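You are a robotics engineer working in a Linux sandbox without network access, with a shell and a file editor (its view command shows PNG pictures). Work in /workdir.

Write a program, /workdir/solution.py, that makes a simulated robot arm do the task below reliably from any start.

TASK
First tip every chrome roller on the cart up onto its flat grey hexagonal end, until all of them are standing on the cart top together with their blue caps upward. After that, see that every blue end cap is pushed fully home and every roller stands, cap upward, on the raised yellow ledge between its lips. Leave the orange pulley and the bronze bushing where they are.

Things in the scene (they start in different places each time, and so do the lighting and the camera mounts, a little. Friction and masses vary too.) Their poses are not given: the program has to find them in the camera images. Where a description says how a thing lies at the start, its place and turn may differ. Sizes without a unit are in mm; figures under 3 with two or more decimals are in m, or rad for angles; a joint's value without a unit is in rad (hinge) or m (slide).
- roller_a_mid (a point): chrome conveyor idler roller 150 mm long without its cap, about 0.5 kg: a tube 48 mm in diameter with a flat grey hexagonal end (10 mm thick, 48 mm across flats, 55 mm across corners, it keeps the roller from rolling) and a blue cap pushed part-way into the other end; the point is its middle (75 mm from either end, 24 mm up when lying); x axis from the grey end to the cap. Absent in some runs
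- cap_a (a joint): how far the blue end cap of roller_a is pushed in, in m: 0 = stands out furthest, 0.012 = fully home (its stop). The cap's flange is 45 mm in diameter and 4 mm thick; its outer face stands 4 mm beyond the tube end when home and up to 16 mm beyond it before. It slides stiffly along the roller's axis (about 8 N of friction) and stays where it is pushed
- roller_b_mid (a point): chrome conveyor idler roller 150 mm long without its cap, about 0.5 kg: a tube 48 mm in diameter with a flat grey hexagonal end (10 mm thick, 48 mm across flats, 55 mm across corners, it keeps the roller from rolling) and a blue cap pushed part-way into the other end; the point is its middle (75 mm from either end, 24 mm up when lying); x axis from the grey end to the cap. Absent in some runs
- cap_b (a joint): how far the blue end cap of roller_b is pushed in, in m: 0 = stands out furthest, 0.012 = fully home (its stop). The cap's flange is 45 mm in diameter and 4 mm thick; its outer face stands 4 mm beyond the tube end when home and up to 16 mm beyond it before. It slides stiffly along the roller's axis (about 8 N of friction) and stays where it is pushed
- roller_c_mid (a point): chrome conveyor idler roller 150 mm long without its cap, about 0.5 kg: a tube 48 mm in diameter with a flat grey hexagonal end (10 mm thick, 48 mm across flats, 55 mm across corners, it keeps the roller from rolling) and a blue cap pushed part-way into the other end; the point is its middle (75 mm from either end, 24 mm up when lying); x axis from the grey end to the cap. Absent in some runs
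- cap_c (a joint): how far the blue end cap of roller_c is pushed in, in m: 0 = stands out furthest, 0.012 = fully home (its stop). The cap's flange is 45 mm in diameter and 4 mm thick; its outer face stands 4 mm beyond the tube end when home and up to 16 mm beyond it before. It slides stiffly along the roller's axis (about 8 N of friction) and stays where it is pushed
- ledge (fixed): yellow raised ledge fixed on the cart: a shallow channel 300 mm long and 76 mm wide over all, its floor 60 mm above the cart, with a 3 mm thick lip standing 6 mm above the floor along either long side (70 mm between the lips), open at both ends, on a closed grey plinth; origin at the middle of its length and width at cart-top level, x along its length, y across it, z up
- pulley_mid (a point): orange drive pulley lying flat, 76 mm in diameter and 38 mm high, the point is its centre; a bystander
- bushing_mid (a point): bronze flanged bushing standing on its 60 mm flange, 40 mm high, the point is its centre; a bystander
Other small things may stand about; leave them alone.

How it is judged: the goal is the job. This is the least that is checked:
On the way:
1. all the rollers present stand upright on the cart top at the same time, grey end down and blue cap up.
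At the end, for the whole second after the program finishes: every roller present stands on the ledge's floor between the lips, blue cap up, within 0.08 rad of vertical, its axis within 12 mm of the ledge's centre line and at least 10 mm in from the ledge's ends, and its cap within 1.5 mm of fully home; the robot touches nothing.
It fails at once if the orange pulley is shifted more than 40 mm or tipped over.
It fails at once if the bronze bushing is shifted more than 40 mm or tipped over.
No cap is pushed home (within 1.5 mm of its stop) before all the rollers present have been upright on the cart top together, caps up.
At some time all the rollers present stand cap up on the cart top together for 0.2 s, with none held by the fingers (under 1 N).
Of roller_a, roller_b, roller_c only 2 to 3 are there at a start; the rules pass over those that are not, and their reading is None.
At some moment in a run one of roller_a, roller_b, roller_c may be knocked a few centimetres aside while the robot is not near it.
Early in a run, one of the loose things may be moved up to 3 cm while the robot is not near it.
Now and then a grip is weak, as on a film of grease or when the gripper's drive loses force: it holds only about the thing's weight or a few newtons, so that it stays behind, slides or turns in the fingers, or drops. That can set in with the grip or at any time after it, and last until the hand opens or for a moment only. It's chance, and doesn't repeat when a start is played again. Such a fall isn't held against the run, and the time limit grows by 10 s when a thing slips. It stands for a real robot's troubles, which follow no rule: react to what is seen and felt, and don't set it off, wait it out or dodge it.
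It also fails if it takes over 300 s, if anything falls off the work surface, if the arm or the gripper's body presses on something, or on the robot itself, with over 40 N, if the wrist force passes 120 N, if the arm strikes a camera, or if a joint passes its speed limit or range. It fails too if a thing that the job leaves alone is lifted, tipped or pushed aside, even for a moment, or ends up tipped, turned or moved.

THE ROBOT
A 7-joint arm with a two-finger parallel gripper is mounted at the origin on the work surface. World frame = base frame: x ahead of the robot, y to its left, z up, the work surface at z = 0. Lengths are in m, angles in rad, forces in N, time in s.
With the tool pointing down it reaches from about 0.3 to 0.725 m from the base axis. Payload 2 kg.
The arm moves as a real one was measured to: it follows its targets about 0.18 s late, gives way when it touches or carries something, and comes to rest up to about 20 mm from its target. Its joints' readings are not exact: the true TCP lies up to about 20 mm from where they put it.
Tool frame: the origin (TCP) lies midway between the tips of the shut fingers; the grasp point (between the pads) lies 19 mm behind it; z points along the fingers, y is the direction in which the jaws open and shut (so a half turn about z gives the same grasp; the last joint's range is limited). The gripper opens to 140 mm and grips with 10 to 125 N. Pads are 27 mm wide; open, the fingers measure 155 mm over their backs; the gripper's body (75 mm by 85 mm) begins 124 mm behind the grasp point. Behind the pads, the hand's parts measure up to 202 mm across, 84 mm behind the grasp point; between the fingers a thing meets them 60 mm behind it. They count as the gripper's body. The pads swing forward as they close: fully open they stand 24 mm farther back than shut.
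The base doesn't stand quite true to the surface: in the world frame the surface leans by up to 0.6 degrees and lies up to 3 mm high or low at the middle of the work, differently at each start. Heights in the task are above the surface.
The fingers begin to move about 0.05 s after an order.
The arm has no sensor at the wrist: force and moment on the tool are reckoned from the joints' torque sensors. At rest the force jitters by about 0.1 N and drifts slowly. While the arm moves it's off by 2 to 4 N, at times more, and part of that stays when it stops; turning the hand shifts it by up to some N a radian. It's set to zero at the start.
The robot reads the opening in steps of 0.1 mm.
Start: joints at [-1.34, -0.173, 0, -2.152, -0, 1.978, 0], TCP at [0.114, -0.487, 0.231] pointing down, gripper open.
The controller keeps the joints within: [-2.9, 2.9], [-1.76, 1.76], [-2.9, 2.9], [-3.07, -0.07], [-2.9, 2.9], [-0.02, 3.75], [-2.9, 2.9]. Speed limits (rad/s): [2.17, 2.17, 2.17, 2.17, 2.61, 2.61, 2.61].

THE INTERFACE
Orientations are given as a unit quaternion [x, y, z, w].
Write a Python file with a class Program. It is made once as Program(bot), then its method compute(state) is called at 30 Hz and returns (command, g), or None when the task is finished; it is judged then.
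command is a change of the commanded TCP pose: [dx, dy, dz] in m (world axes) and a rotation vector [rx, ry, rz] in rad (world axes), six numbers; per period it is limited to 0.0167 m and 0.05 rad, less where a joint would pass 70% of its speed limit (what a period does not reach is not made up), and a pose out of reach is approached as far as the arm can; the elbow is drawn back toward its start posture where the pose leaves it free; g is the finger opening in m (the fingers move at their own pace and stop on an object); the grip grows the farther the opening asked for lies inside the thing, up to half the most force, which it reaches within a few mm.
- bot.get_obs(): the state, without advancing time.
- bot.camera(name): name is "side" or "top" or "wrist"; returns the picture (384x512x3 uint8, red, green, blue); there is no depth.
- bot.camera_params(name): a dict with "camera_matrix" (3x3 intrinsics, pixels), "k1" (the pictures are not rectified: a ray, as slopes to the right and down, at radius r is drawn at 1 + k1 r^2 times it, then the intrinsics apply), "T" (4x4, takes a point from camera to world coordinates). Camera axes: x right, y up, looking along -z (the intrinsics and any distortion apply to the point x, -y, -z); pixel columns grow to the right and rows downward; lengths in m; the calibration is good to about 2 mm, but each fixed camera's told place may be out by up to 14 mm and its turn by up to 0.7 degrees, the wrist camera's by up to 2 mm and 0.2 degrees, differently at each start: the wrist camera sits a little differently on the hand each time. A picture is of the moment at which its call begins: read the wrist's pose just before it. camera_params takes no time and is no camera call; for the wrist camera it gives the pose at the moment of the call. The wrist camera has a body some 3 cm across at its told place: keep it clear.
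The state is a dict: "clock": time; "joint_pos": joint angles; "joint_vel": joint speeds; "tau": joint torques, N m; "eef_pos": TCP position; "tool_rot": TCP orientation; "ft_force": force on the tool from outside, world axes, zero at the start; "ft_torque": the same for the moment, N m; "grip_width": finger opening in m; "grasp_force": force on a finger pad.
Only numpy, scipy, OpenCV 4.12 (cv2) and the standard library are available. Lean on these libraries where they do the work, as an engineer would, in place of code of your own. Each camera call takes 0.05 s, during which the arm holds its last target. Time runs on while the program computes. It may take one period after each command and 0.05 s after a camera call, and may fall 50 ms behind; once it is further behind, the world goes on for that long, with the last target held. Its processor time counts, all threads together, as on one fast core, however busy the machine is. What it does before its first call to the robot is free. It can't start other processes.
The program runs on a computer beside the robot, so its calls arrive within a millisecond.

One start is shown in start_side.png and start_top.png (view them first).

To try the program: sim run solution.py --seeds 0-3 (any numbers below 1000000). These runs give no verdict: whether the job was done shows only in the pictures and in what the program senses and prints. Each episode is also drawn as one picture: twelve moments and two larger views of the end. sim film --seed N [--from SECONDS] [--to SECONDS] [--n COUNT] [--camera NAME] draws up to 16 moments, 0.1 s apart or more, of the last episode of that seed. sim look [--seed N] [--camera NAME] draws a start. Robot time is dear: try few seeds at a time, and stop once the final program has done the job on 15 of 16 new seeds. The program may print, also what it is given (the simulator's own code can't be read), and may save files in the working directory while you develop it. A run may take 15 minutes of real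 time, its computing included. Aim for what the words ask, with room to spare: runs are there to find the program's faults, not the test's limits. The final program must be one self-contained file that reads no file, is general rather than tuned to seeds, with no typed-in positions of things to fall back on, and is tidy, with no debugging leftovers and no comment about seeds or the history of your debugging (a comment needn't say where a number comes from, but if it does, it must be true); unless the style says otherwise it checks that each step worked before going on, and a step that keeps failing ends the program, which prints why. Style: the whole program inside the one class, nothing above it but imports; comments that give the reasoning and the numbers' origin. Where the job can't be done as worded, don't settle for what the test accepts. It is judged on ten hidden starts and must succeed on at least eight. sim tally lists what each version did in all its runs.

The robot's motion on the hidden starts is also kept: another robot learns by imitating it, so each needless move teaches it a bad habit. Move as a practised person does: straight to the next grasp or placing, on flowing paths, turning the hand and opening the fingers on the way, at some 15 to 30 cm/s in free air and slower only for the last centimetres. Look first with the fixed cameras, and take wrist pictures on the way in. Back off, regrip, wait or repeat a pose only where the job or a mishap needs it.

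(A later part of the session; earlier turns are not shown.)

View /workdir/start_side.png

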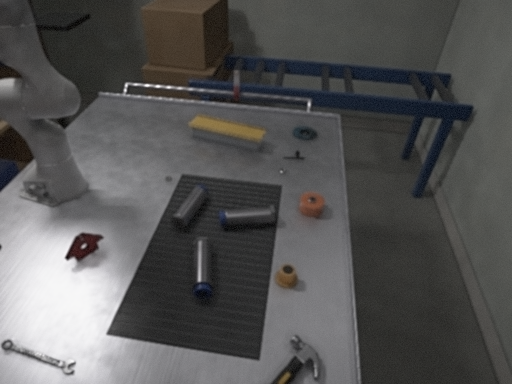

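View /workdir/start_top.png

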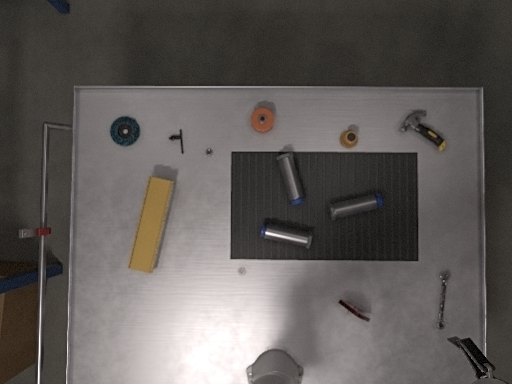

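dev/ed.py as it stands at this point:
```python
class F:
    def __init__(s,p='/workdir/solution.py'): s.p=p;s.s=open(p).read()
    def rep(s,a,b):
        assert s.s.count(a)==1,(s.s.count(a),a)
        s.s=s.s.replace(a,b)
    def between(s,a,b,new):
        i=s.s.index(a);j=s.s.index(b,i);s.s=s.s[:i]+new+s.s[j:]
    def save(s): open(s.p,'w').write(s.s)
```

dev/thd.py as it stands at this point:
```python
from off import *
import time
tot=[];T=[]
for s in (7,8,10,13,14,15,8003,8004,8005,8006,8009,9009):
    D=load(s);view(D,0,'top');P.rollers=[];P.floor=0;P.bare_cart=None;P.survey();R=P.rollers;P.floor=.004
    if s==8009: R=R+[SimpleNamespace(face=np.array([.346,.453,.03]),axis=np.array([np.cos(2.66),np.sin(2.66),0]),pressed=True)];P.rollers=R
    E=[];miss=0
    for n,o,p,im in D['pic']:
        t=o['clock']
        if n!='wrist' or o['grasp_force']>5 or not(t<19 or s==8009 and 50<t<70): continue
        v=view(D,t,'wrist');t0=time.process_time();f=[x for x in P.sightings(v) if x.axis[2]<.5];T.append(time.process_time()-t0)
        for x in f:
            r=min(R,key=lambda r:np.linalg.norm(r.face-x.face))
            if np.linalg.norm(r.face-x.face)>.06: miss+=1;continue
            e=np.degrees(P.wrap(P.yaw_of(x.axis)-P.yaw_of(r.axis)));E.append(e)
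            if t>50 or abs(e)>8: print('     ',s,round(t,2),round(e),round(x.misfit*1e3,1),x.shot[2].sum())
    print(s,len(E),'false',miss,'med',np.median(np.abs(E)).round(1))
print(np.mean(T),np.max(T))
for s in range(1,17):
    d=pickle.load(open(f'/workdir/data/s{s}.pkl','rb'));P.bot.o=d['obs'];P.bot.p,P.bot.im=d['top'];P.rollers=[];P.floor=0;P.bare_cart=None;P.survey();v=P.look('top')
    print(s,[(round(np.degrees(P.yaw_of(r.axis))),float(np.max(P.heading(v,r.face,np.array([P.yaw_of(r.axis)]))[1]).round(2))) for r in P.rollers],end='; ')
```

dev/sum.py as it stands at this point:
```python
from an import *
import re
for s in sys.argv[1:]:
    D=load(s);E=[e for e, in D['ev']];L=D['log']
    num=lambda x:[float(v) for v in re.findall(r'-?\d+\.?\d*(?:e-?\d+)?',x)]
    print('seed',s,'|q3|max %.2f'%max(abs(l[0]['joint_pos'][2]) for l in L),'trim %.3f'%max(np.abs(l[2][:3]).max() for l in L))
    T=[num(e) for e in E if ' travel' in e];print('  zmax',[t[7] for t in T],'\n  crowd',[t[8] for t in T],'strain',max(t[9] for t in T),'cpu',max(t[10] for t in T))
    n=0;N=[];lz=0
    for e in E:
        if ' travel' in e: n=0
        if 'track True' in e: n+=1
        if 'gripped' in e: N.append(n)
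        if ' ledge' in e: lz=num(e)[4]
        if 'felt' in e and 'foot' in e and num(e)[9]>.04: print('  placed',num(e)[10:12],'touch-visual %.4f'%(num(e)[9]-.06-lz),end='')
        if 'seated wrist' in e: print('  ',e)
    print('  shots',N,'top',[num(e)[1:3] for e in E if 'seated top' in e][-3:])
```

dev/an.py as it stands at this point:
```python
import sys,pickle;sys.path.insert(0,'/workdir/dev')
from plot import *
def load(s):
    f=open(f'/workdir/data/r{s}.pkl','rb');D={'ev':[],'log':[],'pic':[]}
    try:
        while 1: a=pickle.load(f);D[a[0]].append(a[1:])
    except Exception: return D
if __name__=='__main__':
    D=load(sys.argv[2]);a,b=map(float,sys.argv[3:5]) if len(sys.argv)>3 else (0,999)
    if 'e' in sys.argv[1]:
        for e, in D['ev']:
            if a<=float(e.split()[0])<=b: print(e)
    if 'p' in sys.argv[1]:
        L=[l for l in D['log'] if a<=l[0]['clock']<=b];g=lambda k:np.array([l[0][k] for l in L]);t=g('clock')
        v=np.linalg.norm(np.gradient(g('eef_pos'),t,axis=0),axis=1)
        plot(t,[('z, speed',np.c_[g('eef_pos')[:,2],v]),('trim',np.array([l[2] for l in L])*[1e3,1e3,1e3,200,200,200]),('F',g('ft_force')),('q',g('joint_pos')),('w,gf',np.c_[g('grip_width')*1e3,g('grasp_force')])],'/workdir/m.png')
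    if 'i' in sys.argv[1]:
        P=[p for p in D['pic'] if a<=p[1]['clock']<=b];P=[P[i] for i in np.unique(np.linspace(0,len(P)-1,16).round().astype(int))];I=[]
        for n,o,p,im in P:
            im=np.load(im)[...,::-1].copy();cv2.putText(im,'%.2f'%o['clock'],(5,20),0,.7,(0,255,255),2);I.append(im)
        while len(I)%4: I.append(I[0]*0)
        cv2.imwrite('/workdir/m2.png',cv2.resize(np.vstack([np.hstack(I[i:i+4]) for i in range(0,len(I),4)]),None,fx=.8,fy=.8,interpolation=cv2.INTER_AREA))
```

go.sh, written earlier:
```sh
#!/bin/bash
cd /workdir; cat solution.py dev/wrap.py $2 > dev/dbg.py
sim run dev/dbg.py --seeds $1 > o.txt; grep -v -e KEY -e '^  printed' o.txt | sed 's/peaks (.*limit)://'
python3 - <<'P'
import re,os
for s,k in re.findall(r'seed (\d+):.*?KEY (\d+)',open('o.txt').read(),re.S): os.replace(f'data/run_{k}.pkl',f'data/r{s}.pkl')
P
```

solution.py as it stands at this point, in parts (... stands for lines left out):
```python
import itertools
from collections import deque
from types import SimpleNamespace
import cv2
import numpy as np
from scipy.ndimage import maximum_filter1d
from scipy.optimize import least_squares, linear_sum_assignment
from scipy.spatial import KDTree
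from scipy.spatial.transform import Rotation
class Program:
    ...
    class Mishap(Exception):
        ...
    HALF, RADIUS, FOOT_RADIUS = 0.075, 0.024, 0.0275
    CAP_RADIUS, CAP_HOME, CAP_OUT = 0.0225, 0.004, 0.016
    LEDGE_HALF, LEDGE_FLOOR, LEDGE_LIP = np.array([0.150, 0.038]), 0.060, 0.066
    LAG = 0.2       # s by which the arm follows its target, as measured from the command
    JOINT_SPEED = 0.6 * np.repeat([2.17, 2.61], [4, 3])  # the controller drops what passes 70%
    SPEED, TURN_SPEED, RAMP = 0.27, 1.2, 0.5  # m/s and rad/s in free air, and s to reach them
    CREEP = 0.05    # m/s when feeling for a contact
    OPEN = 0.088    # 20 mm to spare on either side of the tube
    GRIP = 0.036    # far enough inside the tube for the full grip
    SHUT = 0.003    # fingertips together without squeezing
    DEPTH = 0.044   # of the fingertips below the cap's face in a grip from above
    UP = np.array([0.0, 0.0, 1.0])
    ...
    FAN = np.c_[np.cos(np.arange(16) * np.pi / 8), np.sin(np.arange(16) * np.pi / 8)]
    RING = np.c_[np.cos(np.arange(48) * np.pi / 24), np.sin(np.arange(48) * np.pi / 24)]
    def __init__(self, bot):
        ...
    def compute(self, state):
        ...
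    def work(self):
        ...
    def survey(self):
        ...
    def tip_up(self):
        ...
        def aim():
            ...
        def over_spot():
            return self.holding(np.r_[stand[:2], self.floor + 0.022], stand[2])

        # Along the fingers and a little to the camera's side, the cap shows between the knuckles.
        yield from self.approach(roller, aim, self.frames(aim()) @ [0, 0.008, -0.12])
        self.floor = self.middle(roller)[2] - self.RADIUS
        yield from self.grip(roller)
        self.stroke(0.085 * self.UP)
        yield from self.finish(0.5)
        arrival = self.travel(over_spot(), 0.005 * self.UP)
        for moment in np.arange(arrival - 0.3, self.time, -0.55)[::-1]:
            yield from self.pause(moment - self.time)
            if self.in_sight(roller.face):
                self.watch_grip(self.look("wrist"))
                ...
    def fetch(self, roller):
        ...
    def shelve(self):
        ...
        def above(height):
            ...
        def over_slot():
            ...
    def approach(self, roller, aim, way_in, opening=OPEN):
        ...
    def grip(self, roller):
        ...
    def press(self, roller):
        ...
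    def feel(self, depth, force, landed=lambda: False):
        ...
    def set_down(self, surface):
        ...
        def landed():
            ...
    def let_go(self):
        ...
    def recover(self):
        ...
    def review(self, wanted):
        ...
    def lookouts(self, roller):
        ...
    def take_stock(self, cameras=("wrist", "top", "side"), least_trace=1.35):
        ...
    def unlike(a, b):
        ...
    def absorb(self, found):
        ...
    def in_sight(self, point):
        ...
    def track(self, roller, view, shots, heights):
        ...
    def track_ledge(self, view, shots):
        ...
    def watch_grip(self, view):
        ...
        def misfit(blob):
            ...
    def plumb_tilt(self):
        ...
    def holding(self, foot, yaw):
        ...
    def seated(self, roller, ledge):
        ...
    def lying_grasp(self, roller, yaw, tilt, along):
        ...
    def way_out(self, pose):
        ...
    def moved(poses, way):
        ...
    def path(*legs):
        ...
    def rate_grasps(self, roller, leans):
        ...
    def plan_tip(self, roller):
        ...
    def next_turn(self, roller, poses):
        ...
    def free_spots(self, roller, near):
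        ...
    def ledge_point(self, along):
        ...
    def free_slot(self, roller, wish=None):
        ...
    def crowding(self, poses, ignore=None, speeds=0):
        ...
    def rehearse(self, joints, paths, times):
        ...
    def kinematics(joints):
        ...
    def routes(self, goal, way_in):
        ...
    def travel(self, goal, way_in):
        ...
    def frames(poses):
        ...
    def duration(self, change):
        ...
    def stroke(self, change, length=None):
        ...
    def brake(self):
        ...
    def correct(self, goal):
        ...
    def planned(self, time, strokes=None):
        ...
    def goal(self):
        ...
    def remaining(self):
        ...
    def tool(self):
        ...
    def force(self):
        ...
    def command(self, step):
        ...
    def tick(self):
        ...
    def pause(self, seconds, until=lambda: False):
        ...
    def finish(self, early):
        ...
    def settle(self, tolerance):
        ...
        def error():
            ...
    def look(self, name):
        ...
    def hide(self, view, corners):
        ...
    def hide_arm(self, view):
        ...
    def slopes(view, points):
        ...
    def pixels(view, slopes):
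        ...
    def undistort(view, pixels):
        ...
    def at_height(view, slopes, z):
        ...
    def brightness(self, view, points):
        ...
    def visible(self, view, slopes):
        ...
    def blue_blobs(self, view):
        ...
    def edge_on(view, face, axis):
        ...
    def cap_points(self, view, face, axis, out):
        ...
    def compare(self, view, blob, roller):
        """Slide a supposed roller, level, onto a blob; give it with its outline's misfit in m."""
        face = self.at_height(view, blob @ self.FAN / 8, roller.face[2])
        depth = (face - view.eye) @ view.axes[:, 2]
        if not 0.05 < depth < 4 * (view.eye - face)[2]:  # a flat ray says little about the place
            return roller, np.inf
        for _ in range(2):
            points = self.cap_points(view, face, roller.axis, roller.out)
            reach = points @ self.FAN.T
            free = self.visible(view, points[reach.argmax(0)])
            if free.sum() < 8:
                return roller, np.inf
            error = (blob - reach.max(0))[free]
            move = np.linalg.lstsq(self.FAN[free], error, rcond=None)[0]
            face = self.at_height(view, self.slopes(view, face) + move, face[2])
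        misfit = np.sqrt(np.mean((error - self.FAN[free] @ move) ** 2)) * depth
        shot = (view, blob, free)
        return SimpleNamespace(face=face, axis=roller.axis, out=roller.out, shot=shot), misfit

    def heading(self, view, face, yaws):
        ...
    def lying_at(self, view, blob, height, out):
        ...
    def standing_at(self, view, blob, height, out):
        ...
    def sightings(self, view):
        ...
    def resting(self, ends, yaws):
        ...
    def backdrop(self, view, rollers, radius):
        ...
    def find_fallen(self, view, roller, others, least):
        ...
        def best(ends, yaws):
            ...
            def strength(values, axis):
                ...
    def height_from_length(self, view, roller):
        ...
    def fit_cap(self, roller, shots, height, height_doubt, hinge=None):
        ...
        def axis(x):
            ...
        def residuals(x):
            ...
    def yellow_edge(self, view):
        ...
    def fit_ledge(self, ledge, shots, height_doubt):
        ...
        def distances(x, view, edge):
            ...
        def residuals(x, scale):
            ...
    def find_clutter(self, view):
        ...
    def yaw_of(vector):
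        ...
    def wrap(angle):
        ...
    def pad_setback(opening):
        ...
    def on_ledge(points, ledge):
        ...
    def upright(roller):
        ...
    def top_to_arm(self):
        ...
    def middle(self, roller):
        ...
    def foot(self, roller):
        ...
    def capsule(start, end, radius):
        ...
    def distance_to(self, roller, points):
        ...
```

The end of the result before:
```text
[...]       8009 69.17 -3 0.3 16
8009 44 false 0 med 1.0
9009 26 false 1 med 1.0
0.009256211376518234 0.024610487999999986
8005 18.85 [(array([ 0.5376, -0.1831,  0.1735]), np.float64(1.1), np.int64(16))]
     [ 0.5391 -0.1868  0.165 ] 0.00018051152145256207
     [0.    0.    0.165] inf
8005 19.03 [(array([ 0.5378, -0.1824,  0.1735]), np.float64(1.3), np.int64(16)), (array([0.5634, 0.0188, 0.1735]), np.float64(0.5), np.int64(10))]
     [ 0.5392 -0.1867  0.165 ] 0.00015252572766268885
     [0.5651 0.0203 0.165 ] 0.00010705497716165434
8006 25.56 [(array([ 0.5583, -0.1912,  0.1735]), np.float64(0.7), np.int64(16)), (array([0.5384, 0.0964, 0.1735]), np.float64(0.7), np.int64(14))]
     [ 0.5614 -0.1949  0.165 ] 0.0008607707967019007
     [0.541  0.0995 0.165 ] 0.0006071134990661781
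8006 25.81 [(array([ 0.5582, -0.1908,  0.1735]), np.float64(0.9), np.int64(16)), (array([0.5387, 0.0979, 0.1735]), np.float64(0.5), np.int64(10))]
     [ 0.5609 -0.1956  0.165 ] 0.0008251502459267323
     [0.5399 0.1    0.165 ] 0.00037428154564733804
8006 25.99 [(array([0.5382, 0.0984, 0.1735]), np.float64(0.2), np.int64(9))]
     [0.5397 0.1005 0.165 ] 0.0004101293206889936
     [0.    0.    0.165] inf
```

```bash
cd /workdir/dev && python3 - <<'E'
from ed import F
f=F()
f.rep("""            if self.in_sight(roller.face):
                self.watch_grip""","""            if tilt < 0:  # the camera is on the cap's side
                self.watch_grip""")
f.rep("            if free.sum() < 8:\n","            if free.sum() < (8 if self.upright(roller) else 10):\n")
f.save()
E
python3 thd.py | head -14; cd ..; dev/go.sh 24-27; python3 dev/sum.py 24 25 26 27
```

```text
7 20 false 0 med 2.0
8 21 false 0 med 1.0
10 18 false 0 med 1.0
13 12 false 0 med 0.0
14 25 false 0 med 1.0
15 14 false 0 med 1.0
8003 12 false 0 med 1.0
8004 17 false 0 med 2.0
8005 11 false 0 med 1.0
8006 11 false 0 med 0.0
      8009 52.12 -4 0.2 12
      8009 52.44 -4 0.2 16
      8009 52.69 -4 0.2 16
      8009 53.12 -3 0.1 16
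seed 24: ran (55.22 s, 0.13 s of it while the program computed)
   {'wrist_N': 25.26, 'joint_speed': 0.6}
    6.7 fallen? False
    Done: 3 rollers stand on the ledge with their caps home
seed 25: ran (58.48 s, 0.1 s of it while the program computed)
   {'wrist_N': 24.95, 'joint_speed': 0.62}
    Done: 3 rollers stand on the ledge with their caps home
seed 26: ran (59.13 s, 0.13 s of it while the program computed)
   {'wrist_N': 24.86, 'joint_speed': 0.63}
    Done: 3 rollers stand on the ledge with their caps home
seed 27: ran (67.76 s, 0.24 s of it while the program computed)
   {'wrist_N': 24.37, 'joint_speed': 0.68}
    8.9 fetch
    13.3 s: the roller slipped out of the fingers; trying again
    Done: 3 rollers stand on the ledge with their caps home
seed 24 drawn, picture: /workdir/pics/film_54_24.png
seed 25 drawn, picture: /workdir/pics/film_54_25.png
seed 26 drawn, picture: /workdir/pics/film_54_26.png
seed 27 drawn, picture: /workdir/pics/film_54_27.png
4 run
seed 24 |q3|max 0.49 trim 0.011
  zmax [0.229, 0.092, 0.14, 0.102, 0.166, 0.105, 0.227, 0.218, 0.261, 0.22, 0.26, 0.214] 
  crowd [0.0, 0.0, 0.0, 0.0, 0.0, 0.0, 1.9, 0.2, 0.0, 0.2, 0.0, 0.2] strain 1.2 cpu 0.113
  placed [0.0691, -0.0021] touch-visual 0.0081   31.67 seated wrist [0.0695 0.0006] 0.2221
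  placed [-0.0151, 0.0009] touch-visual 0.0101   41.73 seated wrist [-0.0155 -0.001 ] 0.224
  placed [-0.0942, 0.003] touch-visual 0.0109   52.93 seated wrist [-0.0931  0.003 ] 0.225
  shots [6, 4, 6, 6, 4, 4] top [[-0.0076, -0.0026], [0.0777, -0.0009], [0.0775, -0.001]]
seed 25 |q3|max 0.50 trim 0.009
  zmax [0.229, 0.097, 0.184, 0.135, 0.205, 0.098, 0.225, 0.217, 0.258, 0.223, 0.259, 0.223] 
  crowd [0.0, 0.0, 0.0, 0.0, 0.9, 0.0, 0.0, 0.2, 0.0, 0.2, 0.0, 0.2] strain 3.5 cpu 0.082
  placed [0.0707, 0.0004] touch-visual 0.0024   32.07 seated wrist [0.0733 0.0026] 0.2163
  placed [-0.0109, -0.0012] touch-visual 0.0015   43.18 seated wrist [-0.0085  0.0036] 0.2155
  placed [-0.0895, -0.0006] touch-visual 0.0003   56.22 seated wrist [-0.0914 -0.0038] 0.2143
  shots [6, 6, 6, 4, 4, 4] top [[0.0796, 0.0007], [-0.0019, 0.0017], [0.0798, 0.0005]]
seed 26 |q3|max 0.57 trim 0.010
  zmax [0.229, 0.118, 0.143, 0.103, 0.143, 0.109, 0.22, 0.218, 0.256, 0.22, 0.256, 0.22] 
  crowd [0.0, 0.0, 0.0, 0.0, 0.0, 0.0, 0.0, 0.2, 0.0, 0.2, 0.0, 0.2] strain 3.6 cpu 0.107
  placed [0.0679, 0.0008] touch-visual 0.0008   34.12 seated wrist [0.0696 0.0018] 0.2148
  placed [-0.0127, 0.0028] touch-visual 0.0009   45.30 seated wrist [-0.0109  0.0057] 0.2148
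  placed [-0.0957, 0.0017] touch-visual 0.0032   56.87 seated wrist [-0.0952 -0.0004] 0.2171
  shots [5, 3, 3, 4, 4, 4] top [[-0.0068, 0.0053], [0.077, 0.0], [-0.0048, 0.0052]]
seed 27 |q3|max 0.88 trim 0.009
  zmax [0.229, 0.103, 0.132, 0.172, 0.127, 0.125, 0.221, 0.111, 0.225, 0.217, 0.263, 0.224, 0.261, 0.222] 
  crowd [0.0, 0.0, 0.0, 0.0, 0.0, 0.0, 0.0, 0.0, 0.0, 0.2, 0.0, 0.2, 0.0, 0.2] strain 3.1 cpu 0.127
  placed [0.0655, -0.001] touch-visual 0.0056   42.34 seated wrist [ 0.0679 -0.0027] 0.2196
  placed [-0.0093, 0.0008] touch-visual 0.0057   53.49 seated wrist [-0.0077  0.0006] 0.2197
  placed [-0.0926, 0.0035] touch-visual 0.0065   65.49 seated wrist [-0.0929 -0.0024] 0.2205
  shots [5, 0, 6, 5, 6, 4, 4] top [[0.0755, 0.0003], [-0.0027, 0.0017], [0.0756, 0.0004]]
```

```bash
cd /workdir/dev && python3 an.py ei 27 0 25 | cut -c1-170;python3 an.py e 24 4 10 | cut -c1-170; python3 an.py e 24 46 53 | cut -c1-170; cd ..; sim film --seed 27 --from 7 --to 22 --n 16
```

View /workdir/m2.png

```text
0.00 plan 12.778662607552095 [-0.6283  0.6283 -0.02  ] [ 0.4798 -0.2994  1.117 ]
0.08 plan 7.415742864748598 [ 0.2094 -0.3491  0.    ] [ 0.5719 -0.1319  1.2566]
0.12 plan 9.796577238855088 [0.0524 0.4887 0.    ] [ 0.5612 -0.0068  1.4486]
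0.15 travel [ 0.5765 -0.131   0.0113  0.2094 -0.3491] T 3.1 zmax 0.229 crowd 0.0 strain 0.7 cpu 0.016
1.68   track True [ 0.4839 -0.1559  0.0249] -2.95 0.0132 floor 0.0 [] 16
2.07   track False [ 0.4839 -0.1559  0.0249] -2.95 0.0132 floor 0.0 [] 16
2.38   track True [ 0.4869 -0.1513  0.0237] -2.97 0.0131 floor 0.0 [] 16
2.63   track True [ 0.4838 -0.1515  0.0302] -2.97 0.0119 floor 0.0 [0.032] 16
2.85   track True [ 0.484  -0.1506  0.0298] -2.97 0.0119 floor 0.0 [0.031] 16
3.07   track True [ 0.4837 -0.1502  0.0308] -2.97 0.0118 floor 0.0 [0.032] 16
3.75 grip err [-0.003   0.0007 -0.0046] F [-2.8464  3.189   1.1159]
4.05 gripped 0.04485 65 F [-3.3917  4.6292  2.5371]
4.35 travel [ 0.5674 -0.1458  0.098   1.2566  1.2243] T 2.2 zmax 0.103 crowd 0.0 strain 0.9 cpu 0.024
4.58   held [-0.0808 -0.0007 -0.0454] [-0.9406 -0.     -0.3396] 
5.17   held [-0.0807 -0.001  -0.0452] [-0.9406 -0.     -0.3396] 
5.75   held [-0.0802 -0.0004 -0.0437] [-0.9406 -0.     -0.3396] 
6.37   held [-0.0809 -0.0004 -0.0467] [-0.9406 -0.     -0.3396] 
6.55 feel err [ 0.0112  0.0141 -0.0098] q [ 0.3   0.84 -0.07 -1.42 -0.81  1.48 -0.71]
7.32 felt [ 0.5695 -0.1519  0.0802] F [-3.7309  3.6381 -0.4206] foot [ 0.5732 -0.1374  0.0099] [ 0.0888 -0.4909] [0.0126 0.0187 0.9997]
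7.75   track True [ 0.5634 -0.1291  0.1707] 0.0 0.0118 floor 0.0068 [] 16
8.13   track True [ 0.5633 -0.1306  0.1712] 0.0 0.0118 floor 0.0068 [] 16
8.62   track True [ 0.5631 -0.1327  0.1715] 0.0 0.0118 floor 0.0068 [] 16
8.83 stock unseen 0 [ 0.5235 -0.2629  0.024   0.    ] [ 0.5631 -0.1327  0.1718  1.    ] [ 0.6521 -0.0021  0.024   0.    ]
8.83 plan 31.670973649987918 [-0.6283  0.3491 -0.02  ] [ 0.4498 -0.2394  1.4661]
8.87 plan 34.469205055441776 [ 0.0524  0.3491 -0.02  ] [ 0.5612 -0.0068 -1.693 ]
8.90 FETCH
8.90 travel [ 0.4541 -0.2125  0.0121  2.5133  0.4189] T 2.3 zmax 0.132 crowd 0.0 strain 2.9 cpu 0.063
12.43 grip err [-0.0027 -0.0026 -0.0023] F [-5.894  -0.3232 -0.7828]
12.73 gripped 0.045264 65 F [-4.8695  0.5837 -0.6312]
13.17 travel [ 0.4198 -0.2394  0.0418  0.1133  0.4143] T 4.0 zmax 0.172 crowd 0.0 strain 2.1 cpu 0.127
13.33 RECOVER
14.67 stock unseen 0 [ 0.5258 -0.2647  0.0308  0.    ] [ 0.5631 -0.1327  0.1718  1.    ] [ 0.6697 -0.018   0.0308  0.    ]
14.67 plan 10.955190500151966 [-0.6283  0.6283  0.    ] [ 0.4822 -0.2412  0.7679]
14.70 plan 11.507828990032912 [0.0524 0.3491 0.    ] [ 0.5789  0.0072 -1.693 ]
14.73 travel [ 0.4467 -0.2072  0.0215 -0.6283  0.6283] T 3.8 zmax 0.127 crowd 0.0 strain 3.1 cpu 0.092
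17.02   track True [ 0.5241 -0.2659  0.0324] -0.63 0.0155 floor 0.0068 [0.0328] 11
17.41   track True [ 0.5217 -0.2686  0.0321] -0.65 0.0139 floor 0.0068 [0.0318] 16
17.76   track True [ 0.5202 -0.2694  0.0315] -0.63 0.0142 floor 0.0068 [0.0268] 16
18.01   track True [ 0.5187 -0.2695  0.0268] -0.65 0.0144 floor 0.0068 [0.0238] 16
18.23   track True [ 0.5179 -0.2687  0.0243] -0.65 0.0143 floor 0.0068 [0.0228] 16
18.44   track True [ 0.5179 -0.2682  0.0234] -0.65 0.0145 floor 0.0068 [0.0228] 16
19.09 grip err [ 0.0023 -0.0018 -0.0038] F [-2.2692  1.5489 -0.7544]
19.39 gripped 0.044711999999999995 65 F [-1.6522  2.9841 -2.7579]
19.69 travel [ 0.487  -0.2366  0.0903  0.7679 -0.9415] T 2.4 zmax 0.125 crowd 0.0 strain 2.4 cpu 0.073
22.26 feel err [-0.0207  0.0068  0.0274] q [-0.49  0.12 -0.44 -2.35  1.08  2.01 -2.38]
22.89 felt [ 0.4825 -0.2341  0.0705] F [-3.9412  4.2236  0.1764] foot [ 0.4768 -0.2392  0.0016] [ 0.0008 -0.6   ] [0.0127 0.0075 0.9999]
23.32   track False [ 0.4768 -0.2392  0.1661] 0.0 0.0145 floor -0.0006 [] 
23.54 stock unseen 0 [ 0.4768 -0.2392  0.1661  1.    ] [ 0.5631 -0.1327  0.1718  1.    ] [ 0.6697 -0.018   0.0308  0.    ]
23.54 plan 11.499632652861091 [0.0524 0.3491 0.    ] [ 0.5789  0.0072 -1.693 ]
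23.57 travel [ 0.5742 -0.0231  0.0181  0.0524  0.3491] T 3.0 zmax 0.221 crowd 0.0 strain 2.7 cpu 0.114
5.35 feel err [ 0.0042  0.0117 -0.0046] q [-0.43  0.13  0.26 -2.36 -1.05  2.27  2.22]
5.95 felt [ 0.4736 -0.2681  0.0712] F [-3.1428  2.3769  1.5335] foot [ 0.4737 -0.2592  0.0031] [-0.0076 -0.5278] [-0.0049 -0.0004  1.    ]
6.38   track False [ 0.4737 -0.2592  0.1674] 0.0 0.0143 floor -0.0085 [] 
6.68 FALLEN False [0.4532 0.0654 0.024 ] [-0.2756  0.9613  0.    ]
6.68 stock unseen 1 [ 0.5751 -0.1245  0.024   0.    ] [ 0.4737 -0.2592  0.1674  1.    ] [0.4532 0.0654 0.024  0.    ]
6.68 plan 6.164503071456148 [-1.1519 -0.7679  0.    ] [ 0.5821 -0.1477 -1.501 ]
6.78 plan 5.875569661998967 [-1.2915 -0.6283  0.    ] [ 0.4183 -0.0821 -1.9897]
6.81 travel [ 0.4802 -0.0286  0.0146 -1.2915 -0.6283] T 2.3 zmax 0.140 crowd 0.0 strain 0.4 cpu 0.016
8.18   track True [0.4766 0.0418 0.0259] 1.87 0.0138 floor -0.0085 [] 16
8.43   track True [0.4763 0.0427 0.0272] 1.87 0.0133 floor -0.0085 [] 16
8.64   track True [0.476  0.0428 0.0275] 1.87 0.0132 floor -0.0085 [] 16
8.86   track True [0.4752 0.043  0.0274] 1.83 0.0131 floor -0.0085 [] 16
9.71 grip err [-0.0029 -0.0022  0.0021] F [-1.7158  0.7211 -0.3809]
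46.30 felt [ 0.468  -0.265   0.1581] F [-6.6799 -0.0728 20.053 ]
47.90 grip err [-0.0039  0.0012  0.0039] F [-0.6243 -3.0085 -1.8358]
48.20 gripped 0.045815999999999996 63 F [-0.5448 -0.9814 -2.0387]
48.20   held [ 0.002   0.0008 -0.0456] [-0.0121 -0.     -0.9999] 
48.78   held [ 0.002   0.001  -0.0456] [-0.0121 -0.     -0.9999] 
48.78 travel [ 0.4072  0.2468  0.1844 -0.0109  0.0121] T 2.6 zmax 0.214 crowd 0.2 strain 0.5 cpu 0.020
49.30   held [ 0.002   0.0011 -0.0458] [-0.0121 -0.     -0.9999] 
49.85 seated top [-0.0076 -0.0026] 0.2142
49.85 seated top [ 0.0777 -0.0009] 0.2142
49.93 stock unseen 0 [0.4972 0.2421 0.2185 1.    ] [ 0.4619 -0.0937  0.2561  1.    ] [0.5825 0.2445 0.2185 1.    ]
50.23   held [ 0.002   0.0013 -0.0456] [-0.0121 -0.     -0.9999] 
50.23   ledge 1 [ 0.5035  0.2404 -0.0002  0.0132]
50.62   held [ 0.002   0.0013 -0.0457] [-0.0121 -0.     -0.9999] 
50.62   ledge 2 [ 0.5038  0.2472 -0.0083 -0.0004]
50.93   held [ 0.002   0.0014 -0.0458] [-0.0121 -0.     -0.9999] 
50.93   ledge 3 [ 0.5041  0.2472 -0.0071 -0.0041]
51.25   held [ 0.002   0.0014 -0.0453] [-0.0121 -0.     -0.9999] 
51.25   ledge 4 [ 0.5043  0.2457 -0.0032 -0.0111]
52.00 feel err [-0.0036 -0.0019 -0.0014] q [ 0.15 -0.21  0.38 -2.3   0.1   2.08  0.47]
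52.50 felt [0.4077 0.2509 0.1765] F [-5.0263 -2.2245  6.9485] foot [0.4101 0.2497 0.0677] [-0.0942  0.003 ] [ 0.0019 -0.0022  1.    ]
52.93   track True [0.4112 0.2497 0.2196] 0.0 0.004 floor 0.0045 [] 16
52.93 seated wrist [-0.0931  0.003 ] 0.225
picture: /workdir/pics/part_3_27.png
```

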